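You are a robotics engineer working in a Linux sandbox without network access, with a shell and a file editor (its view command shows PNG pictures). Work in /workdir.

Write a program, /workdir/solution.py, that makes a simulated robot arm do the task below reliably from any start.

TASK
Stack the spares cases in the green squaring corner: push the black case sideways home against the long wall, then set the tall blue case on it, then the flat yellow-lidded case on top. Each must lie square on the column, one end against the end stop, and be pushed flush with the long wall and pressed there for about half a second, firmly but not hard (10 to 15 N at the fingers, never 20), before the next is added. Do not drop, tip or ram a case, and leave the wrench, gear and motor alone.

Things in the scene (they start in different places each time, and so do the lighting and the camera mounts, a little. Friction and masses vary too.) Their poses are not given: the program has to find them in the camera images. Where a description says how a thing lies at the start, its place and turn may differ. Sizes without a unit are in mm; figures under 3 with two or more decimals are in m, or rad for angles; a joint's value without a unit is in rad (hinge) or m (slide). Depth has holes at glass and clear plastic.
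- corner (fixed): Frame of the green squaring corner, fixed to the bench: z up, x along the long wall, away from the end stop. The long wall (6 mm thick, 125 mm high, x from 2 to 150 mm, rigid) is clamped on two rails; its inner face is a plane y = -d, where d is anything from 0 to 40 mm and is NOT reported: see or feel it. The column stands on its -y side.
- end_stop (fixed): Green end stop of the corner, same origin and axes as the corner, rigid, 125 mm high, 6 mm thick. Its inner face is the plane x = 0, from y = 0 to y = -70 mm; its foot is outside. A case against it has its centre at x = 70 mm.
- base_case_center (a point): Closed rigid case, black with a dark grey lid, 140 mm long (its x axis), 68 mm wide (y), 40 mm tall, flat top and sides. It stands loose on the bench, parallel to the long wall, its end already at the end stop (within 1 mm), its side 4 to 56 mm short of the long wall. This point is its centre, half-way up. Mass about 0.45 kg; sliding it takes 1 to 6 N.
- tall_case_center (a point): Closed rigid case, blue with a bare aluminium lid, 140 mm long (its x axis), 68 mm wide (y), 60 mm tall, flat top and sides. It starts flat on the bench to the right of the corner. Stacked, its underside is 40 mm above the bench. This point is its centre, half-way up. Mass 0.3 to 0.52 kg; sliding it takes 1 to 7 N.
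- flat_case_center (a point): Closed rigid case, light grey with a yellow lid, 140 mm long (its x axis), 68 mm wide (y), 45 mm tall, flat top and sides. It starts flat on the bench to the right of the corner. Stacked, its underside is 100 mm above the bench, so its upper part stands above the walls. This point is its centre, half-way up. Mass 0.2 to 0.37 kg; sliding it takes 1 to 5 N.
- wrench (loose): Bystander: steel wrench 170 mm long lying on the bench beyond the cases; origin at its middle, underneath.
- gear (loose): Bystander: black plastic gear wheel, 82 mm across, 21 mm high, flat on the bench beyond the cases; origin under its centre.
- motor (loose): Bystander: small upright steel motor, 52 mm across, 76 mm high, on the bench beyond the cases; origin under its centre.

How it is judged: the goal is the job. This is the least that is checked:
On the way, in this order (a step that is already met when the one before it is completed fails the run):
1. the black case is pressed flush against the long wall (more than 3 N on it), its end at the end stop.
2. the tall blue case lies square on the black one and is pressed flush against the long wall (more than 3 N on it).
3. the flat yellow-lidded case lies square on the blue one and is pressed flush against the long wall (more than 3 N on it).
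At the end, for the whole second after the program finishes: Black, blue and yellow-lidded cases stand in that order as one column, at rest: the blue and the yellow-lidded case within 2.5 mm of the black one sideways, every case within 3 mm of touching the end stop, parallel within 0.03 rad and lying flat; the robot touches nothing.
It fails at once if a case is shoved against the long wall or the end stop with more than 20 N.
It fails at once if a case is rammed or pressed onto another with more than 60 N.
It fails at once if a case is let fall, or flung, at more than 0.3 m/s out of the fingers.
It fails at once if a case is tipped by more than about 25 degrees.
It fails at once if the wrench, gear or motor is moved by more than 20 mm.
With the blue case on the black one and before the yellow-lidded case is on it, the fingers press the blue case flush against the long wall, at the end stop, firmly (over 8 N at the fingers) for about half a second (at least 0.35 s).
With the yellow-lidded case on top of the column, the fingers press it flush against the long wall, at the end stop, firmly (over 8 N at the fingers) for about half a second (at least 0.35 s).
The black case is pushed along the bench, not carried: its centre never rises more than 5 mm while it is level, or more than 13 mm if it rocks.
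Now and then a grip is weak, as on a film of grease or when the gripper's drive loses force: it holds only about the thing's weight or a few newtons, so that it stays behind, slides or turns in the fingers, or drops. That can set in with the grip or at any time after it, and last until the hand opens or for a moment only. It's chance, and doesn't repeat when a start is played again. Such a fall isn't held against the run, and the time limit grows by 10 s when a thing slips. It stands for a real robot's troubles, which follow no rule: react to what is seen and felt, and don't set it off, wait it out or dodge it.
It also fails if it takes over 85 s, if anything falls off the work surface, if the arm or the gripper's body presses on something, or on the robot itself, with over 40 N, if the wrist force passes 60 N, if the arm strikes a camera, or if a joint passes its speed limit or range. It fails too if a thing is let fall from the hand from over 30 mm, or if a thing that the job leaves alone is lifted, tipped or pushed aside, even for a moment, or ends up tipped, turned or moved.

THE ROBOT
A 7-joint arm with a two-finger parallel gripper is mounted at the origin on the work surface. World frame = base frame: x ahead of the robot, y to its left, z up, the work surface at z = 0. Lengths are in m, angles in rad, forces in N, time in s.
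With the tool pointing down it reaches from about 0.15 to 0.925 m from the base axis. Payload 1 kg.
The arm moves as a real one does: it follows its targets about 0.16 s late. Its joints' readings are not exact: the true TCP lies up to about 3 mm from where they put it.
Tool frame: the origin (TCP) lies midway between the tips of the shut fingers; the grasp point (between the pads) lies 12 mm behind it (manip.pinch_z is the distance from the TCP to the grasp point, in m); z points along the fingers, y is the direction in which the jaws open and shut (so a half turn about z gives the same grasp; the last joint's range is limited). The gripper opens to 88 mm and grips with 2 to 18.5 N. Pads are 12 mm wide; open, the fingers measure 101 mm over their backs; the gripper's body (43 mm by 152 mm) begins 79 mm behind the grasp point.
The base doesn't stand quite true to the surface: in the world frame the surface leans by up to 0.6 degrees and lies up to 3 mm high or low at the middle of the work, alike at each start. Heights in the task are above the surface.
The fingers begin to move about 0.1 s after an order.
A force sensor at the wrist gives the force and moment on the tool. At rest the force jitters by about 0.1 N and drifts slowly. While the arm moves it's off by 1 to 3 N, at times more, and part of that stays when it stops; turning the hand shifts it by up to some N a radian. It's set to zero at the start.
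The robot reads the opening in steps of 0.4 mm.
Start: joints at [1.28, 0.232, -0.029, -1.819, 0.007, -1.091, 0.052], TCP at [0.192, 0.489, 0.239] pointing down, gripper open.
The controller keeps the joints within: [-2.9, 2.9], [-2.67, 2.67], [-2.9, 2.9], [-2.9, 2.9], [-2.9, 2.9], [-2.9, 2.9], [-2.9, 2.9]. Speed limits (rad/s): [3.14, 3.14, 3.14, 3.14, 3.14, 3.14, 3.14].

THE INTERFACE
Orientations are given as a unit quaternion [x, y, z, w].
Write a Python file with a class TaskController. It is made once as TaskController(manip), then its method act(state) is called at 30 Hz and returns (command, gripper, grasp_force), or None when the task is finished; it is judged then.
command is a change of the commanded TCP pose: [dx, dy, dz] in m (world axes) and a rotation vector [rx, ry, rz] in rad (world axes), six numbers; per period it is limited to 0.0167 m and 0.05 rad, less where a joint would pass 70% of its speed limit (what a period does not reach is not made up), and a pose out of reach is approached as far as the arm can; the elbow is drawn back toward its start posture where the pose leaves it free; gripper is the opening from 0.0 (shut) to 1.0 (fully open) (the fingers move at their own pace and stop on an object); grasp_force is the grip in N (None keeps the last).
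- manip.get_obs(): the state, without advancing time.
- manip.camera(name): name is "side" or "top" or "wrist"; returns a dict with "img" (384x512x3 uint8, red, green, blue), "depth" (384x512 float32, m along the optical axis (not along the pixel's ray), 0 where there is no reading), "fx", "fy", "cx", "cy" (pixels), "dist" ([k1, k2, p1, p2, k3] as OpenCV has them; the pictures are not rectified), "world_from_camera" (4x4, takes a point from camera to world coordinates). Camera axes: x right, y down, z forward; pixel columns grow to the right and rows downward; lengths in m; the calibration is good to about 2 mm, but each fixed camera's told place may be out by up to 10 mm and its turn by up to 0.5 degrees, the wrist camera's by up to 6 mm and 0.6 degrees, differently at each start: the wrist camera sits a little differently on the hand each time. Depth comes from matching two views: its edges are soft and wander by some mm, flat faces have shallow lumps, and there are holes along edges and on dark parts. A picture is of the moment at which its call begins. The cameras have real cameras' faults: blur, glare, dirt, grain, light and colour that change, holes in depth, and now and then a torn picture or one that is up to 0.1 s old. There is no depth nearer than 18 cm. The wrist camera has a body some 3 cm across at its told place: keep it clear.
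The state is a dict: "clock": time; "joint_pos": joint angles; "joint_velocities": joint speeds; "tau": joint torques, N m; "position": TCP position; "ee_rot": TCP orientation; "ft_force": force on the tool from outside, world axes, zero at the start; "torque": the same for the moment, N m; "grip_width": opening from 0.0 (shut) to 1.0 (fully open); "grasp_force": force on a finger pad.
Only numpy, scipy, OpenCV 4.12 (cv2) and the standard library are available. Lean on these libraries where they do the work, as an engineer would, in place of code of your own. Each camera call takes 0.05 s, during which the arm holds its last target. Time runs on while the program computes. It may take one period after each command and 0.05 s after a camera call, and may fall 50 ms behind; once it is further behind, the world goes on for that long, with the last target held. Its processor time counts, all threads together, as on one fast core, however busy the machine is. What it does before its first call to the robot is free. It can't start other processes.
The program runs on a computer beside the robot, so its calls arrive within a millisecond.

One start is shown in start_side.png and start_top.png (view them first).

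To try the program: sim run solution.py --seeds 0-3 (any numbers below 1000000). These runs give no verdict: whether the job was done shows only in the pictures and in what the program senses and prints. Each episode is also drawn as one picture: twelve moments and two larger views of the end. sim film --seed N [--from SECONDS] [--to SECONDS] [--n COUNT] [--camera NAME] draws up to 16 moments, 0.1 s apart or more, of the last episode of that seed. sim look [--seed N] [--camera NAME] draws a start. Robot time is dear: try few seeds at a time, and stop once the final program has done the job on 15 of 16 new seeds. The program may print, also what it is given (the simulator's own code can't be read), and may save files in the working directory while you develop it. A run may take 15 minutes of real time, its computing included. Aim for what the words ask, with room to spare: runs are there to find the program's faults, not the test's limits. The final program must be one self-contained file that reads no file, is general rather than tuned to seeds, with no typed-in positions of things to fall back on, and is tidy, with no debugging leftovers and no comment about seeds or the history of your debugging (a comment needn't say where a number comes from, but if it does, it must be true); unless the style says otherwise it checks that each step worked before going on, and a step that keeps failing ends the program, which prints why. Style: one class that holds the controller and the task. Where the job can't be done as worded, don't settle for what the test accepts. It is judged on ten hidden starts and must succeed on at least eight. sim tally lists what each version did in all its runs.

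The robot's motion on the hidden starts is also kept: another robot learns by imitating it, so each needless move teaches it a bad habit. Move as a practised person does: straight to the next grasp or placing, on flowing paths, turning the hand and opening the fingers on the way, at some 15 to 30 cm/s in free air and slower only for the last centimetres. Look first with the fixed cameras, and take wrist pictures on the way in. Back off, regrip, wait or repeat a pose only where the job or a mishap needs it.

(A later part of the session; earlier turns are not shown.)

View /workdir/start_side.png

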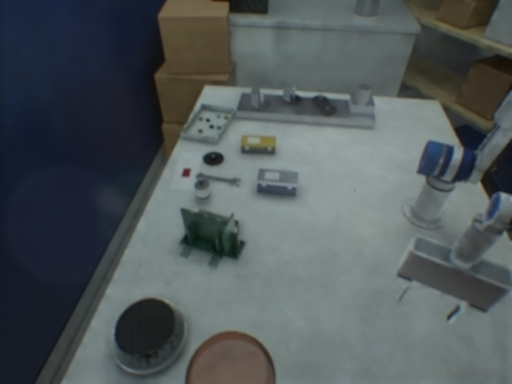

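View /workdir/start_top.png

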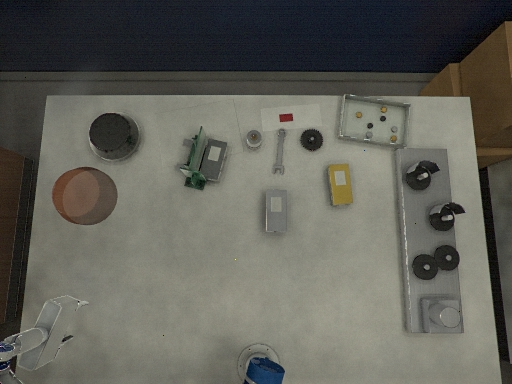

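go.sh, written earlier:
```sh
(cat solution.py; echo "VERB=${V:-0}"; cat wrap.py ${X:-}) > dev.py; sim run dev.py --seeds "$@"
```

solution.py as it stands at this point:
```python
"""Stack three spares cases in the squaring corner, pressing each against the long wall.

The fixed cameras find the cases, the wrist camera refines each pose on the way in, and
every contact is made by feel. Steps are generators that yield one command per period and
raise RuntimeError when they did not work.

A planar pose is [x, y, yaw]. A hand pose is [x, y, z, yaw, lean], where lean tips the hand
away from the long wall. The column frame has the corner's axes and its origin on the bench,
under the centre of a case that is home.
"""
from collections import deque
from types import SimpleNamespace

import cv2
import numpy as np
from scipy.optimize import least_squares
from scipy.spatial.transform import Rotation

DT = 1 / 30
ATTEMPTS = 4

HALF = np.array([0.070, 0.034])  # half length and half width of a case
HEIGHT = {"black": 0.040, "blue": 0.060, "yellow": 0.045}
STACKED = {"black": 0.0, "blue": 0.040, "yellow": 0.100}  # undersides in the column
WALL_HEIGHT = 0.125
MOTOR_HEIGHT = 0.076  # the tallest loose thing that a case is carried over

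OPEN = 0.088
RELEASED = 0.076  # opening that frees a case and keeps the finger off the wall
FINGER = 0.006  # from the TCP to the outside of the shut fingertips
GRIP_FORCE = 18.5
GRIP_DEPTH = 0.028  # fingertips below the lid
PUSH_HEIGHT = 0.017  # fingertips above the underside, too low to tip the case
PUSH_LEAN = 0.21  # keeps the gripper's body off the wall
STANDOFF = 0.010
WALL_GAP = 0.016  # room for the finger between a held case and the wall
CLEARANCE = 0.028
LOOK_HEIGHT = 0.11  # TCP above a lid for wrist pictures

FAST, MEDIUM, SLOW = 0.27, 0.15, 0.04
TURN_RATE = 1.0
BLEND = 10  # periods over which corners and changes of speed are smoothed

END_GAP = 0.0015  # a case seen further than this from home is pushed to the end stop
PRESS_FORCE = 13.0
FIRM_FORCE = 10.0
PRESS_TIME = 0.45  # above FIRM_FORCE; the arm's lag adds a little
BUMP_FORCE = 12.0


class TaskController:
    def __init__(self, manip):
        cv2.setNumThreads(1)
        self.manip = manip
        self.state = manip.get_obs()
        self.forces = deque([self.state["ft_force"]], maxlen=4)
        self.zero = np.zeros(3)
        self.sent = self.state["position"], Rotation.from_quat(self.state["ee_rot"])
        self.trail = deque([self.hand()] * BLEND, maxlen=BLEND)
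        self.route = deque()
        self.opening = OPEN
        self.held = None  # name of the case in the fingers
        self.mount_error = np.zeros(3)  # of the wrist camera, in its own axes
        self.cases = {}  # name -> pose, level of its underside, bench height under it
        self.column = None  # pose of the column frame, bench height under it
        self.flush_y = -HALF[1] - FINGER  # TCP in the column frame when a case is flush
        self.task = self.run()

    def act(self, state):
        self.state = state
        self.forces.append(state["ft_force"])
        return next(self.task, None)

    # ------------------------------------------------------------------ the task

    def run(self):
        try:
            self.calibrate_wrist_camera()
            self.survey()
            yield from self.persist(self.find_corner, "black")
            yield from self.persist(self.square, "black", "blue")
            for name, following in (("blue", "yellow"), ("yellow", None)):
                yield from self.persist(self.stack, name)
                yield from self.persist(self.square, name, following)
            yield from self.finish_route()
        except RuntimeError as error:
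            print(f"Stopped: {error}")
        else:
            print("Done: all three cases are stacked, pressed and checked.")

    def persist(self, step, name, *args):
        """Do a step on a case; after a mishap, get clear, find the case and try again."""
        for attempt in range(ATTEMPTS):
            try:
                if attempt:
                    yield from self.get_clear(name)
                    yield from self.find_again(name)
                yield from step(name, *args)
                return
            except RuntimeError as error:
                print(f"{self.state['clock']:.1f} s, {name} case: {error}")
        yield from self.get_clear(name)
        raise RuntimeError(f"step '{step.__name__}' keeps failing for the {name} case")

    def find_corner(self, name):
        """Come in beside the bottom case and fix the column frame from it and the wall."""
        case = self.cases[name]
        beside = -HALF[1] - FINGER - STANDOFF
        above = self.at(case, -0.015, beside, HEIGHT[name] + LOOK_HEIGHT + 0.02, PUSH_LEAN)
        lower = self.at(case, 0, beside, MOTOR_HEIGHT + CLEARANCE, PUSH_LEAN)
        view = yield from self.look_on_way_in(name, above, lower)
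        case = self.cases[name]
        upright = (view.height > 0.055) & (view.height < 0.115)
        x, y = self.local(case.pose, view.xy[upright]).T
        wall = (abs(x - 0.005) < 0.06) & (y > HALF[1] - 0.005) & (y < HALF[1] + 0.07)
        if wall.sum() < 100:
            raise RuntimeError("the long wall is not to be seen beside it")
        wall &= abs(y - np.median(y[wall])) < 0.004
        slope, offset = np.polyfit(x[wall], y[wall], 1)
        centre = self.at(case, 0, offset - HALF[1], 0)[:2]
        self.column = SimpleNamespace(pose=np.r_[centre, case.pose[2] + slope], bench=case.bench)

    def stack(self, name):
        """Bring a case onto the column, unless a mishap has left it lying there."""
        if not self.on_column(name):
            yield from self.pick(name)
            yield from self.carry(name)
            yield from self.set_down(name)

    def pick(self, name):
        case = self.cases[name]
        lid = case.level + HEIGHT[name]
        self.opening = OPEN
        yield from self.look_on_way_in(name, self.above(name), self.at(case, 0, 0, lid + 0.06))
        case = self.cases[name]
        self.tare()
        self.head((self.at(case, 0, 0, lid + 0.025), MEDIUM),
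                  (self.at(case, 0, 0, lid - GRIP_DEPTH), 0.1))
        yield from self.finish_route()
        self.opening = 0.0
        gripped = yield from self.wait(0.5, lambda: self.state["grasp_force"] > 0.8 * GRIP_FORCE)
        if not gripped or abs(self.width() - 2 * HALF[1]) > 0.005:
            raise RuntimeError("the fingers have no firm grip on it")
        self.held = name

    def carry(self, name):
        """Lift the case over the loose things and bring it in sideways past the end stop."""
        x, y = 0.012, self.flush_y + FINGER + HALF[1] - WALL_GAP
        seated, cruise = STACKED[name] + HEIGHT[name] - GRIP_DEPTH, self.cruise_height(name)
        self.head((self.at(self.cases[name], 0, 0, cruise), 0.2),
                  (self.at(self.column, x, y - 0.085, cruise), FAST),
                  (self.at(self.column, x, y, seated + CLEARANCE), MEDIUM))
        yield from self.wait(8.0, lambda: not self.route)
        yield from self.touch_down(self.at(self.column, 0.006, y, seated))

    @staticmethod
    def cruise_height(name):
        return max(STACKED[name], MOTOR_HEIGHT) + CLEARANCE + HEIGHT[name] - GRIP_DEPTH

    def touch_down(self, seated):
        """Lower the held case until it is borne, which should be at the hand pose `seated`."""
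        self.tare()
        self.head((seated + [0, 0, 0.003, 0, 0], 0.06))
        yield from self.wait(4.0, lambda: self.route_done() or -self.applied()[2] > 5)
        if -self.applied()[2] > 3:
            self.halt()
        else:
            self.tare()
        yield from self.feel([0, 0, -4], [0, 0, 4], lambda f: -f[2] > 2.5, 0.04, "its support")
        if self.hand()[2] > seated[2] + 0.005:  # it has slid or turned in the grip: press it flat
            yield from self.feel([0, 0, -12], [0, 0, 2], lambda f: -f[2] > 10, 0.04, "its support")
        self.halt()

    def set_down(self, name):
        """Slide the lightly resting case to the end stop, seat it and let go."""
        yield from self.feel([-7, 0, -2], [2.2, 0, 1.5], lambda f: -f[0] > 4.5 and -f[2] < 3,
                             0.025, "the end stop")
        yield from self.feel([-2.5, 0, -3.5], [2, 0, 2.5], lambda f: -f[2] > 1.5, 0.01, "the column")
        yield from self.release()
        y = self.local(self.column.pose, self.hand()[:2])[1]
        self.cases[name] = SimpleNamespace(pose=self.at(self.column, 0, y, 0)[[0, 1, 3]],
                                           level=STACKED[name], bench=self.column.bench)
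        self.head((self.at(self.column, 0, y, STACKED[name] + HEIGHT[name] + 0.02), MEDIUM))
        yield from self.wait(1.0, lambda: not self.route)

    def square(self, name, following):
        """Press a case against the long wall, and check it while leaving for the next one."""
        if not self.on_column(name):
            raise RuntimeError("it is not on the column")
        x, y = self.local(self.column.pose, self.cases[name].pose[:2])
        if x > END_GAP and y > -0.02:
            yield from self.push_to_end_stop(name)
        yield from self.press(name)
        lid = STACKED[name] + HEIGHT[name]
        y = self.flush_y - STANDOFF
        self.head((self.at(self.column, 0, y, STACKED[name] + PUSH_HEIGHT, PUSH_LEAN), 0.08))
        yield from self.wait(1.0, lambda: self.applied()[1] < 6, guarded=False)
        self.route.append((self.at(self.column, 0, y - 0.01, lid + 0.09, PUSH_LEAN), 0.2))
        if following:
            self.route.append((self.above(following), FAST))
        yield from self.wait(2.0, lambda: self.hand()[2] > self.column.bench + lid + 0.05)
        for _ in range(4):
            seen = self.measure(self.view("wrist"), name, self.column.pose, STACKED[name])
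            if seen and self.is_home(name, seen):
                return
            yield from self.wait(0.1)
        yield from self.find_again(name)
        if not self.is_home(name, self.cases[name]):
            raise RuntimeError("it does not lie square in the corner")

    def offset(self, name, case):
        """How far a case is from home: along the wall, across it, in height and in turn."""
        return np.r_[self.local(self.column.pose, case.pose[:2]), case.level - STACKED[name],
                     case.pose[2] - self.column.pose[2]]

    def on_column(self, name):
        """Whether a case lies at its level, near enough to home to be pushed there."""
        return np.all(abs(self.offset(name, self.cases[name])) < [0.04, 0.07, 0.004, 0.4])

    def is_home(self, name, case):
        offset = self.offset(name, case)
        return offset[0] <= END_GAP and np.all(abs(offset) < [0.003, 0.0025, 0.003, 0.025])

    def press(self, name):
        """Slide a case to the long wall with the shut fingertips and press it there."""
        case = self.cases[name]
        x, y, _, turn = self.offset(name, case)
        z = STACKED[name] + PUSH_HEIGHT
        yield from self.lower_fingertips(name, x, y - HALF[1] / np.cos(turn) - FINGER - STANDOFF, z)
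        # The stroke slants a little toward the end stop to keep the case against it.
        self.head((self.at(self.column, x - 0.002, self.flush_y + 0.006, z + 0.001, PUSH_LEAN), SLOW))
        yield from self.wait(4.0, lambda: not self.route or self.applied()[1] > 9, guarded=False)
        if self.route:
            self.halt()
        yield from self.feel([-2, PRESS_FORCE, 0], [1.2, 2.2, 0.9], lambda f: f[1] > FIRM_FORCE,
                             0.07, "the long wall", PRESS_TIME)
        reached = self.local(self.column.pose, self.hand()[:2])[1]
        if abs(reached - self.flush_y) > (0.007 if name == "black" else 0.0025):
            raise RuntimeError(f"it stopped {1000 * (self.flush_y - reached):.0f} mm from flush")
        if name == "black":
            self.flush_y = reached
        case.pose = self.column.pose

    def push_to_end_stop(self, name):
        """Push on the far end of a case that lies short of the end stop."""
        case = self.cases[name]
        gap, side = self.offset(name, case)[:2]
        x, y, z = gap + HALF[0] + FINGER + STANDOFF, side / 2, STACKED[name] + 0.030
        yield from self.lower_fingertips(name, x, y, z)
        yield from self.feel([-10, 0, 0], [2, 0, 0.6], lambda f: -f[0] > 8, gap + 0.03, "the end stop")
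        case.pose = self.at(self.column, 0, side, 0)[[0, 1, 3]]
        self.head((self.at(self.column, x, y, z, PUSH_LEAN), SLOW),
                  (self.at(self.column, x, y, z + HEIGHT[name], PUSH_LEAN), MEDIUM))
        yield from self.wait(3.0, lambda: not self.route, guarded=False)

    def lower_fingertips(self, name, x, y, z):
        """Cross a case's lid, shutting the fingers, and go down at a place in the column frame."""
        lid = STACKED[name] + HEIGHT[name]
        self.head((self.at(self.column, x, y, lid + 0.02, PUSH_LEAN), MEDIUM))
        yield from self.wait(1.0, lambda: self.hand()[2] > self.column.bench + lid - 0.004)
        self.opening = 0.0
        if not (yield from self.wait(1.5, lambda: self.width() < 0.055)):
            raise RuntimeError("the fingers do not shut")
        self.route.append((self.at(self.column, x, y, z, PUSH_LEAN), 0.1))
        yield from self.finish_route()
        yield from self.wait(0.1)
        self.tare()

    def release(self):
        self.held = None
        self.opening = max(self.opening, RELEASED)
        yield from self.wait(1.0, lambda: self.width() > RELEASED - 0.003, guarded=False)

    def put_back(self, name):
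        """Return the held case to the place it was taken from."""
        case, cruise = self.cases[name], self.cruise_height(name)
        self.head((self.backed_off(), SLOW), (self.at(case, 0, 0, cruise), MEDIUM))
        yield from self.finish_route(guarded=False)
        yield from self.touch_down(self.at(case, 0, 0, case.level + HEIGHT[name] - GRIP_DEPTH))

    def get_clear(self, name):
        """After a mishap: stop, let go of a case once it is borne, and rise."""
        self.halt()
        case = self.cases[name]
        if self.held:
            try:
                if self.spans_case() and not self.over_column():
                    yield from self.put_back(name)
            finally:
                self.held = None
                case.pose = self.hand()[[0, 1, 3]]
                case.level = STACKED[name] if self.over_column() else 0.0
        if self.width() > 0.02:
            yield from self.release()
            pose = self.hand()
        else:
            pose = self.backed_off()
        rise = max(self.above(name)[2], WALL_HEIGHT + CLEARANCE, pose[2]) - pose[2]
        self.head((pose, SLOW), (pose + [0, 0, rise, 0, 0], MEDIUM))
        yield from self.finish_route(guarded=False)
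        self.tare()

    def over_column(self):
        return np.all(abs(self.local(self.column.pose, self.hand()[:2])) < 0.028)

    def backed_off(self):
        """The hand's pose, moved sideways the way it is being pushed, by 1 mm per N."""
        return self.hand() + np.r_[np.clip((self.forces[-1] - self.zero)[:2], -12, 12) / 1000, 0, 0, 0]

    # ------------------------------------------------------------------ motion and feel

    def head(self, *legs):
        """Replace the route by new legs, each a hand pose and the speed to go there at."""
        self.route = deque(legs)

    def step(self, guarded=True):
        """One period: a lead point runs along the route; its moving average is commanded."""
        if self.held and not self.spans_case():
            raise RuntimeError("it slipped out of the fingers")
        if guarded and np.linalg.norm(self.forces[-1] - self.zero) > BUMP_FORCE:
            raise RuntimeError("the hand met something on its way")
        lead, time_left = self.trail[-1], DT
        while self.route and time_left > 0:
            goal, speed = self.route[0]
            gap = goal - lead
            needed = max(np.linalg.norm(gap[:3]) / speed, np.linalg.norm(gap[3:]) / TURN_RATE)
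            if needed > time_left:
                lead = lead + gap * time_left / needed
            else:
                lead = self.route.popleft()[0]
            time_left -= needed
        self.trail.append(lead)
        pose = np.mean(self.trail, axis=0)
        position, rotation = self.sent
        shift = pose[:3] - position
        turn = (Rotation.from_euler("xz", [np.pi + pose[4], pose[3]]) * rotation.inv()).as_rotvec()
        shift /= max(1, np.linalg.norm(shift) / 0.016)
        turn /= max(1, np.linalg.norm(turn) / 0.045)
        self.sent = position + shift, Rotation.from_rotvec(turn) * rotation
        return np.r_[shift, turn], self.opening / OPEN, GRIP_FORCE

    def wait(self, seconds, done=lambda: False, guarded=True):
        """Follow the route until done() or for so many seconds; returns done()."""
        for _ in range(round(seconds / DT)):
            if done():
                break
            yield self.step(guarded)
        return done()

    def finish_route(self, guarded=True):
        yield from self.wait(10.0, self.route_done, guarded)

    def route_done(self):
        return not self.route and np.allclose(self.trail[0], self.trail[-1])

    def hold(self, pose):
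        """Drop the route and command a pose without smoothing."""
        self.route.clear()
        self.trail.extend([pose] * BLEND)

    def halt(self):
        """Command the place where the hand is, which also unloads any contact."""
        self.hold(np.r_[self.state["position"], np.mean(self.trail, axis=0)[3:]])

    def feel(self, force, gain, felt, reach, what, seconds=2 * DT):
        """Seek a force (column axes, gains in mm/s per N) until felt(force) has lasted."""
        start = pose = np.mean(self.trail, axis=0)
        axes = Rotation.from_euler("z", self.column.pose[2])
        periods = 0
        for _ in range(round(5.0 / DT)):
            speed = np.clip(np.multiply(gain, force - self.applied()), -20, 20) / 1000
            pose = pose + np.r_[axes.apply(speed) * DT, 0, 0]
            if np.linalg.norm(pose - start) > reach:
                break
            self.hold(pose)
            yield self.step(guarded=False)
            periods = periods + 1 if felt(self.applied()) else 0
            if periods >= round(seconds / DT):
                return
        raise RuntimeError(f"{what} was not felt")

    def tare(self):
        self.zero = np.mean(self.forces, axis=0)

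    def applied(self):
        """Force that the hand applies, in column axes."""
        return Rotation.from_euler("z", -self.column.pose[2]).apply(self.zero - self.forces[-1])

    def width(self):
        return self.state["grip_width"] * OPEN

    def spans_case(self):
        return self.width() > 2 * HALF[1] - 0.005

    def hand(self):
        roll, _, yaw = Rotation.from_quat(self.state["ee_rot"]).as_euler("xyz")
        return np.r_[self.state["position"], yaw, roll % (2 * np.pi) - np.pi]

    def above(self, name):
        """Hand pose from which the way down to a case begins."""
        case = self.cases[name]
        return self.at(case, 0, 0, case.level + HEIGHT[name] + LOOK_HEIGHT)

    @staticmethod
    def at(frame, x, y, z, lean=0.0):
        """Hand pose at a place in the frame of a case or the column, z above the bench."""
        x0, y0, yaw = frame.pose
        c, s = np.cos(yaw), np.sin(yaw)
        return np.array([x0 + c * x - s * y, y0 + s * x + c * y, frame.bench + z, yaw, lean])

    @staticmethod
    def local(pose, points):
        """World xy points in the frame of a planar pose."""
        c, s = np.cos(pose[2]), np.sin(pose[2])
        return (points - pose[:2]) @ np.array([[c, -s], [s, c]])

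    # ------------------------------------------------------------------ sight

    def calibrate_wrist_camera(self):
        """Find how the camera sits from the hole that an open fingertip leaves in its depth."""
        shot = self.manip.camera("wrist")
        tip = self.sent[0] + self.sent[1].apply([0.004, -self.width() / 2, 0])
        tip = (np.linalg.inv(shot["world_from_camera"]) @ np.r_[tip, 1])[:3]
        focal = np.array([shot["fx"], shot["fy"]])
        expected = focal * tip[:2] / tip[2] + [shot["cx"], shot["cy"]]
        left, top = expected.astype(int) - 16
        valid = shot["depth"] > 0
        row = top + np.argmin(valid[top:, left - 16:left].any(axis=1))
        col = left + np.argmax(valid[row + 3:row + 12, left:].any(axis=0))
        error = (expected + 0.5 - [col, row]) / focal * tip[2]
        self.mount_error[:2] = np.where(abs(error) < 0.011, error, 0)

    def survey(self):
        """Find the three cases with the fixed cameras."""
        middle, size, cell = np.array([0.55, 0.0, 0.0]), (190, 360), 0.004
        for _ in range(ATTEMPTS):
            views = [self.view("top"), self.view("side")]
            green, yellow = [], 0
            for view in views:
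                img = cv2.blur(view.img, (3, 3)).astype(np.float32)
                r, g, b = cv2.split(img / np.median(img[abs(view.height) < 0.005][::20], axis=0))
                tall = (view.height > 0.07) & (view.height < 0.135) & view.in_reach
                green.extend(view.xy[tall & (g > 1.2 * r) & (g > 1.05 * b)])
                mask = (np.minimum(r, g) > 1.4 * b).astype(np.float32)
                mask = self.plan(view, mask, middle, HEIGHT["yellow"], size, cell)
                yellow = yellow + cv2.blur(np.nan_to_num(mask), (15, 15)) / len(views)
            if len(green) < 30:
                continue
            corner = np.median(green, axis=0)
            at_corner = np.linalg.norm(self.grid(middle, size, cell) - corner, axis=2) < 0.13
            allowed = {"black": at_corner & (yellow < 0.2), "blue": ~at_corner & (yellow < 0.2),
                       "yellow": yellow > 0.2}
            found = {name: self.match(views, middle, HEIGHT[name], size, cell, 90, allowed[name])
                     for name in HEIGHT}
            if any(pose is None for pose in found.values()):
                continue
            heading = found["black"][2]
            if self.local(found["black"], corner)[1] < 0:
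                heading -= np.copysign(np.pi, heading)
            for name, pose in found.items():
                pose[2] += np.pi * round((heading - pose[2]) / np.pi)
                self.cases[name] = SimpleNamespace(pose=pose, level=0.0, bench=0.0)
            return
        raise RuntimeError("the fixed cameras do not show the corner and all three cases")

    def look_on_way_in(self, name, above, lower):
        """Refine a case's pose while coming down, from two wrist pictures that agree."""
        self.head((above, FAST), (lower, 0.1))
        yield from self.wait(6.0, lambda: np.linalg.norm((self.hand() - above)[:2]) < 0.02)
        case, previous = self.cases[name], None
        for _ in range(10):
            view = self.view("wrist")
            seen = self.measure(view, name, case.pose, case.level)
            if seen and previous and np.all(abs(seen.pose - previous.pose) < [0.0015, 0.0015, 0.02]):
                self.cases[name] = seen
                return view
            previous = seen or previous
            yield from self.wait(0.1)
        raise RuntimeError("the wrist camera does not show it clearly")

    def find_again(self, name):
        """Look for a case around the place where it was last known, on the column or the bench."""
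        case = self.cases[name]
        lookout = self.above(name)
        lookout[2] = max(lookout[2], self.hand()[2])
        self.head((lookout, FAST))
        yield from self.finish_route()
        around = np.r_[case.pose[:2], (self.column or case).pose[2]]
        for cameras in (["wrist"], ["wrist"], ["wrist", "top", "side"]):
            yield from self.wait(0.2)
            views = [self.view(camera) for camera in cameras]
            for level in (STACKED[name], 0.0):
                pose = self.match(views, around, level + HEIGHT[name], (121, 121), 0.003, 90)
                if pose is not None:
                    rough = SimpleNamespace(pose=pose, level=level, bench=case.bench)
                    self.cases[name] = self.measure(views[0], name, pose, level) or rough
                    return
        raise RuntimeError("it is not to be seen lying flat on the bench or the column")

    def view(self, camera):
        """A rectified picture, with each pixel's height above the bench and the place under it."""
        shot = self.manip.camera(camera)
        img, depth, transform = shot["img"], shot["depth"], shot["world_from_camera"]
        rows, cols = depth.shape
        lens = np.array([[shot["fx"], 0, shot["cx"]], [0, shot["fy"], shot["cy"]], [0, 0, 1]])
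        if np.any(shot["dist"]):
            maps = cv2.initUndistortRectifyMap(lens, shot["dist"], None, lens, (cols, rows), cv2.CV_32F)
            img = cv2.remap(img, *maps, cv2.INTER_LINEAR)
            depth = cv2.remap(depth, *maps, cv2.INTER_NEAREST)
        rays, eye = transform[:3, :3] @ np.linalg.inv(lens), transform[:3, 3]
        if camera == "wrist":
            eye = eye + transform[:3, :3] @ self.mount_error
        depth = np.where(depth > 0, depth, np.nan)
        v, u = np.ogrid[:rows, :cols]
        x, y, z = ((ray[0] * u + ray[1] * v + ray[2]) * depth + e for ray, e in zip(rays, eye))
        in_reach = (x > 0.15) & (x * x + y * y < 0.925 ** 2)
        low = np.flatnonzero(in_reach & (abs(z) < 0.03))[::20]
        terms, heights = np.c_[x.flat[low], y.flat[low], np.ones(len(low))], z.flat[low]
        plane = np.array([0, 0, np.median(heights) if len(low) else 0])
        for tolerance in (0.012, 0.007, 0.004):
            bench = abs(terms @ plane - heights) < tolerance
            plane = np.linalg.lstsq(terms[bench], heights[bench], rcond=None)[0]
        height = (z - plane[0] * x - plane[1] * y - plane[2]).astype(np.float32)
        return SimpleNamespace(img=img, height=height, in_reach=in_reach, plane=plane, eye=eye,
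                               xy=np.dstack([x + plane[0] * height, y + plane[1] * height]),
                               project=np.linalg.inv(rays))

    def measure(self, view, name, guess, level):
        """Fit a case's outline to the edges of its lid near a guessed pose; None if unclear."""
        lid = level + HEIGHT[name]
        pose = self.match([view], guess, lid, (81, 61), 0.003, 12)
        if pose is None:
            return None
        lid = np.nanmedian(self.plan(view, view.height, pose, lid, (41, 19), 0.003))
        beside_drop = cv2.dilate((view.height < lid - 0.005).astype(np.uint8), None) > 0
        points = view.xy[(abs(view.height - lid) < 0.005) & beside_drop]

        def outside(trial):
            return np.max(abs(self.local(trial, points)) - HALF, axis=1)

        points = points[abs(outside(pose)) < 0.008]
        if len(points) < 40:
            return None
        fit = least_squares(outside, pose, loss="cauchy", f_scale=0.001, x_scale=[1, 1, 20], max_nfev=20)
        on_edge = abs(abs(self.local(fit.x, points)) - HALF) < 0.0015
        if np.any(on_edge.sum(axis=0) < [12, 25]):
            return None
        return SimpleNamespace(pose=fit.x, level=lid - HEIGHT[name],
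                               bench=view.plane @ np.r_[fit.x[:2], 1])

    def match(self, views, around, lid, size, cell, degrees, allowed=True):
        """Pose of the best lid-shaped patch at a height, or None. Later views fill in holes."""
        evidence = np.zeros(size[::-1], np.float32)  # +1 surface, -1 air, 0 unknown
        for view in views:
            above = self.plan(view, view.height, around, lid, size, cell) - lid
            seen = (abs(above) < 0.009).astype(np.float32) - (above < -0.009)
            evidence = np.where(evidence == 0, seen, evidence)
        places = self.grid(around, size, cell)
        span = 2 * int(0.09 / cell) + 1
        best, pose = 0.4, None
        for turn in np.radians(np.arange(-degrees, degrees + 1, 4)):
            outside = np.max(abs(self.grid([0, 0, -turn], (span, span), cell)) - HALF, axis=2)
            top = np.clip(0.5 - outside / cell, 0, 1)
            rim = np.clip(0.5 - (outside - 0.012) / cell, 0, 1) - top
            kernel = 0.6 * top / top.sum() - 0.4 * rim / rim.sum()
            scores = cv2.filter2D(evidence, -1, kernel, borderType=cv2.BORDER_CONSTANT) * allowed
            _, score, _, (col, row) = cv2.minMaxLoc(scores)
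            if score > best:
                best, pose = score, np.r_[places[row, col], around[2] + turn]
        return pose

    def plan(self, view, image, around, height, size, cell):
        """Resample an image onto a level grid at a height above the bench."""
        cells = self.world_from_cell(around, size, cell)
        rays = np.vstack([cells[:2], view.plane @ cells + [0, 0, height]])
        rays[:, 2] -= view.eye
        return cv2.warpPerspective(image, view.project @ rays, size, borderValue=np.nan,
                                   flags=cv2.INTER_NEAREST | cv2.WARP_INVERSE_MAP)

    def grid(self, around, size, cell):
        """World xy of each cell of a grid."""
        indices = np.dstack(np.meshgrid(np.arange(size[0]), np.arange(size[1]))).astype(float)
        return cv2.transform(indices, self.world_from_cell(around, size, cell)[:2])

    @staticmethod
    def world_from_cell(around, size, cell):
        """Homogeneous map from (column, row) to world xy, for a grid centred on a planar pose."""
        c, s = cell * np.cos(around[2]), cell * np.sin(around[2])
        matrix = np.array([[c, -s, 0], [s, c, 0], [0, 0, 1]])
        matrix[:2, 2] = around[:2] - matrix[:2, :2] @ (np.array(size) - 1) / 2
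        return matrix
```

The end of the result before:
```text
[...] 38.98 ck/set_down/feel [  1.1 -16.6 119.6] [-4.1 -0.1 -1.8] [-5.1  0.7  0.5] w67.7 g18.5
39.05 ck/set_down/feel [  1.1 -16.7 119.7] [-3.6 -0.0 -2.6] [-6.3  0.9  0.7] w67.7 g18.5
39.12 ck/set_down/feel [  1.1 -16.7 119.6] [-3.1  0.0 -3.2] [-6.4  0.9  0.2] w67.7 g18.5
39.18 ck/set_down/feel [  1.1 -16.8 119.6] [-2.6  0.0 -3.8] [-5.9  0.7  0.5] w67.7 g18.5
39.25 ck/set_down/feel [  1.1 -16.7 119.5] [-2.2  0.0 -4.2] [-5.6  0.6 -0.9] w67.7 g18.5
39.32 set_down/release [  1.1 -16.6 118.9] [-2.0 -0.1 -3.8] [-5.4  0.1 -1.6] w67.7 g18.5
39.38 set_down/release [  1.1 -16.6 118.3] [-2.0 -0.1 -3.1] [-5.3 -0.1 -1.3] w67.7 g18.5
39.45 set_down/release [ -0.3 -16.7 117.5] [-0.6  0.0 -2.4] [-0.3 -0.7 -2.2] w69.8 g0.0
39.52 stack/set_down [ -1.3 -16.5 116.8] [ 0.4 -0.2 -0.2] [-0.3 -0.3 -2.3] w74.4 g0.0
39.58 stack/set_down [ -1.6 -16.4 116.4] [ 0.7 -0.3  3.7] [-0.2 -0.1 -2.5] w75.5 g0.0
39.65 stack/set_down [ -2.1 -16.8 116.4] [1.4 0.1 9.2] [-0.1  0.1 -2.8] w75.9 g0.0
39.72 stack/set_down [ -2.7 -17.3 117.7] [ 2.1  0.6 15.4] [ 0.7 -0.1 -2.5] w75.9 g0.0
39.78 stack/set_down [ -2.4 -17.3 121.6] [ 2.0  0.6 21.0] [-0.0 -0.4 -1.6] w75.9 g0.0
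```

```bash
cd /workdir; python - <<'E'
s=open('solution.py').read()
def rep(a,b):
    global s
    assert s.count(a)==1,a
    s=s.replace(a,b)
rep("apply([0.004, -self","apply([FINGER, -self")
rep("[-2.5, 0, -3.5], [2, 0, 2.5], lambda f: -f[2] > 1.5","[-1.5, 0, -4], [2, 0, 2.5], lambda f: -f[2] > 2")
rep('''            yield from self.persist(self.square, "black", "blue")
            for name, following in (("blue", "yellow"), ("yellow", None)):
                yield from self.persist(self.stack, name)
                yield from self.persist(self.square, name, following)
''','''            for name, following in (("black", "blue"), ("blue", "yellow"), ("yellow", None)):
                yield from self.persist(self.stack, name, following)
''')
rep('''    def stack(self, name):
        """Bring a case onto the column, unless a mishap has left it lying there."""
        if not self.on_column(name):
''','''    def stack(self, name, following):
        """Bring a case onto the column, unless it already lies there, and square it."""
        if not self.on_column(name):
            if name == "black":
                raise RuntimeError("it lies too far from the corner to be pushed home")
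''')
rep("            yield from self.set_down(name)\n","            yield from self.set_down(name)\n        yield from self.square(name, following)\n")
rep('''        if not self.on_column(name):
            raise RuntimeError("it is not on the column")
''','')
rep("ATTEMPTS = 4","ATTEMPTS = 5")
rep('''                if self.spans_case() and not self.over_column():
                    yield from self.put_back(name)
''','''                if self.spans_case():
                    yield from self.feel_support() if self.over_column() else self.put_back(name)
''')
rep('''        yield from self.feel([0, 0, -4], [0, 0, 4], lambda f: -f[2] > 2.5, 0.04, "its support")
''','''        yield from self.feel_support()
''')
rep('''    def set_down(self''','''    def feel_support(self):
        yield from self.feel([0, 0, -4], [0, 0, 3.5], lambda f: -f[2] > 2.5, 0.04, "its support")

    def set_down(self''')
rep('''        self.head((self.backed_off(), SLOW), (self.at(case, 0, 0, cruise), MEDIUM))
''','''        free, back = self.backed_off(), self.at(case, 0, 0, cruise)
        self.head((free, SLOW), (np.r_[free[:2], back[2], free[3:]], MEDIUM), (back, MEDIUM))
''')
open('solution.py','w').write(s)
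E
rm d/r_*; bash go.sh 100-107 | grep -v -e printed -e drawn
```

```text
seed 100: ran (33.31 s, 0.38 s of it while the program computed)
  peaks (forces smoothed over 0.04 s; joint_speed as a share of its limit): {'wrist_N': 12.85, 'joint_speed': 0.38}
      7.1 black 0.0 [ -0.1   0.1 -12.7  -1.5]
      18.8 blue 0.04 [-0.8  0.4 -7.4 -1.6]
      31.8 yellow 0.1 [-0.9  0.3 -5.4 -1.7]
    Done: all three cases are stacked, pressed and checked.
    /workdir/d/r_120_37.pkl mount [-0.  -2.3  0. ] flush -40.4
      set: max [ 6.6 11.6  7.8] touch 117.5 end [ -1.4 -39.8 118.2] [-1.1 11.5 -0.9]
seed 101: ran (33.96 s, 0.39 s of it while the program computed)
  peaks (forces smoothed over 0.04 s; joint_speed as a share of its limit): {'wrist_N': 11.92, 'joint_speed': 0.21}
      7.4 black 0.0 [ 0.4  0.  -8.2  0.1]
      20.9 blue 0.04 [ 0.3  0.3 -5.5  0.1]
      32.4 yellow 0.1 [ 0.5  0.1 -3.5  0.1]
    Done: all three cases are stacked, pressed and checked.
    /workdir/d/r_124_16.pkl mount [-0.8 -3.   0. ] flush -40.0
      set: max [ 6.2 11.6  8. ] touch 117.7 end [ -1.3 -39.6 118.2] [-1.6 11.6  0.2]
seed 102: ran (32.57 s, 0.4 s of it while the program computed)
  peaks (forces smoothed over 0.04 s; joint_speed as a share of its limit): {'wrist_N': 12.11, 'joint_speed': 0.33}
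      6.8 black 0.0 [-0.6  0.2 -1.3 -4.1]
      19.8 blue 0.04 [-1.   0.2  4.3 -4. ]
      31.0 yellow 0.1 [-0.8 -0.1  7.2 -4. ]
    Done: all three cases are stacked, pressed and checked.
    /workdir/d/r_112_37.pkl mount [-1.5  5.2  0. ] flush -42.4
      set: max [ 6.3 12.   8.8] touch 117.2 end [ -1.6 -41.9 118. ] [-0.6 11.9 -2.7]
seed 103: ran (35.88 s, 0.38 s of it while the program computed)
  peaks (forces smoothed over 0.04 s; joint_speed as a share of its limit): {'wrist_N': 11.9, 'joint_speed': 0.2}
      7.1 black 0.0 [ 0.1  0.2 -6.3 -2.1]
      22.0 blue 0.04 [-0.1  0.4 -9.6 -2.1]
      34.3 yellow 0.1 [-0.3  0.3  0.9 -2.2]
    Done: all three cases are stacked, pressed and checked.
    /workdir/d/r_119_62.pkl mount [-3.8 -1.5  0. ] flush -41.2
      set: max [ 6.2 11.6  5.7] touch 117.6 end [ -1.5 -41.  118. ] [ 0.1 11.4 -1.5]
seed 104: ran (32.67 s, 0.41 s of it while the program computed)
  peaks (forces smoothed over 0.04 s; joint_speed as a share of its limit): {'wrist_N': 12.1, 'joint_speed': 0.26}
      7.4 black 0.0 [ 0.8  0.4 -1.7  0.7]
      18.6 blue 0.04 [0.4 0.3 1.1 0.9]
      31.1 yellow 0.1 [0.3 0.2 3.1 1.1]
    Done: all three cases are stacked, pressed and checked.
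    /workdir/d/r_109_34.pkl mount [ 0.7 -2.3  0. ] flush -39.6
      set: max [ 6.4 11.8  8.6] touch 117.5 end [ -1.6 -39.  118.1] [-1.1 11.7 -1.7]
seed 105: ran (32.68 s, 0.35 s of it while the program computed)
  peaks (forces smoothed over 0.04 s; joint_speed as a share of its limit): {'wrist_N': 12.23, 'joint_speed': 0.21}
      7.7 black 0.0 [-0.3 -0.6 -3.6 -0.6]
      19.2 blue 0.04 [ 0.3 -0.3 -4.9 -0.8]
      31.1 yellow 0.1 [ 0.3  0.1 -3.2 -0.9]
    Done: all three cases are stacked, pressed and checked.
    /workdir/d/r_124_29.pkl mount [-5.3  0.7  0. ] flush -40.7
      set: max [ 6.3 11.9  9. ] touch 117.5 end [ -1.5 -40.3 117.7] [-1.3 11.4  0.1]
seed 106: ran (37.09 s, 0.33 s of it while the program computed)
  peaks (forces smoothed over 0.04 s; joint_speed as a share of its limit): {'wrist_N': 12.01, 'joint_speed': 0.18}
      7.8 black 0.0 [-0.  -0.3 -0.7  1.8]
      21.1 blue 0.04 [-0.1  0.7 -3.4  2. ]
      35.5 yellow 0.1 [-0.5  0.8 -2.6  2.1]
    Done: all three cases are stacked, pressed and checked.
    /workdir/d/r_135_50.pkl mount [-0.8  0.7  0. ] flush -40.1
      set: max [ 6.4 11.5  7.2] touch 117.0 end [ -1.6 -39.8 118. ] [-0.8 11.3 -2. ]
seed 107: ran (35.43 s, 0.37 s of it while the program computed)
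  peaks (forces smoothed over 0.04 s; joint_speed as a share of its limit): {'wrist_N': 12.43, 'joint_speed': 0.2}
      8.4 black 0.0 [-1.4 -0.4 -3.6 -2.3]
      21.9 blue 0.04 [-1.   0.2 -1.  -2.2]
      33.9 yellow 0.1 [-0.4  0.6 -1.7 -2.2]
    Done: all three cases are stacked, pressed and checked.
    /workdir/d/r_130_30.pkl mount [-3.   1.5  0. ] flush -42.7
      set: max [ 6.2 11.5  6.1] touch 116.8 end [ -1.6 -42.4 118. ] [-1.5 11.4  0.4]
8 run
```

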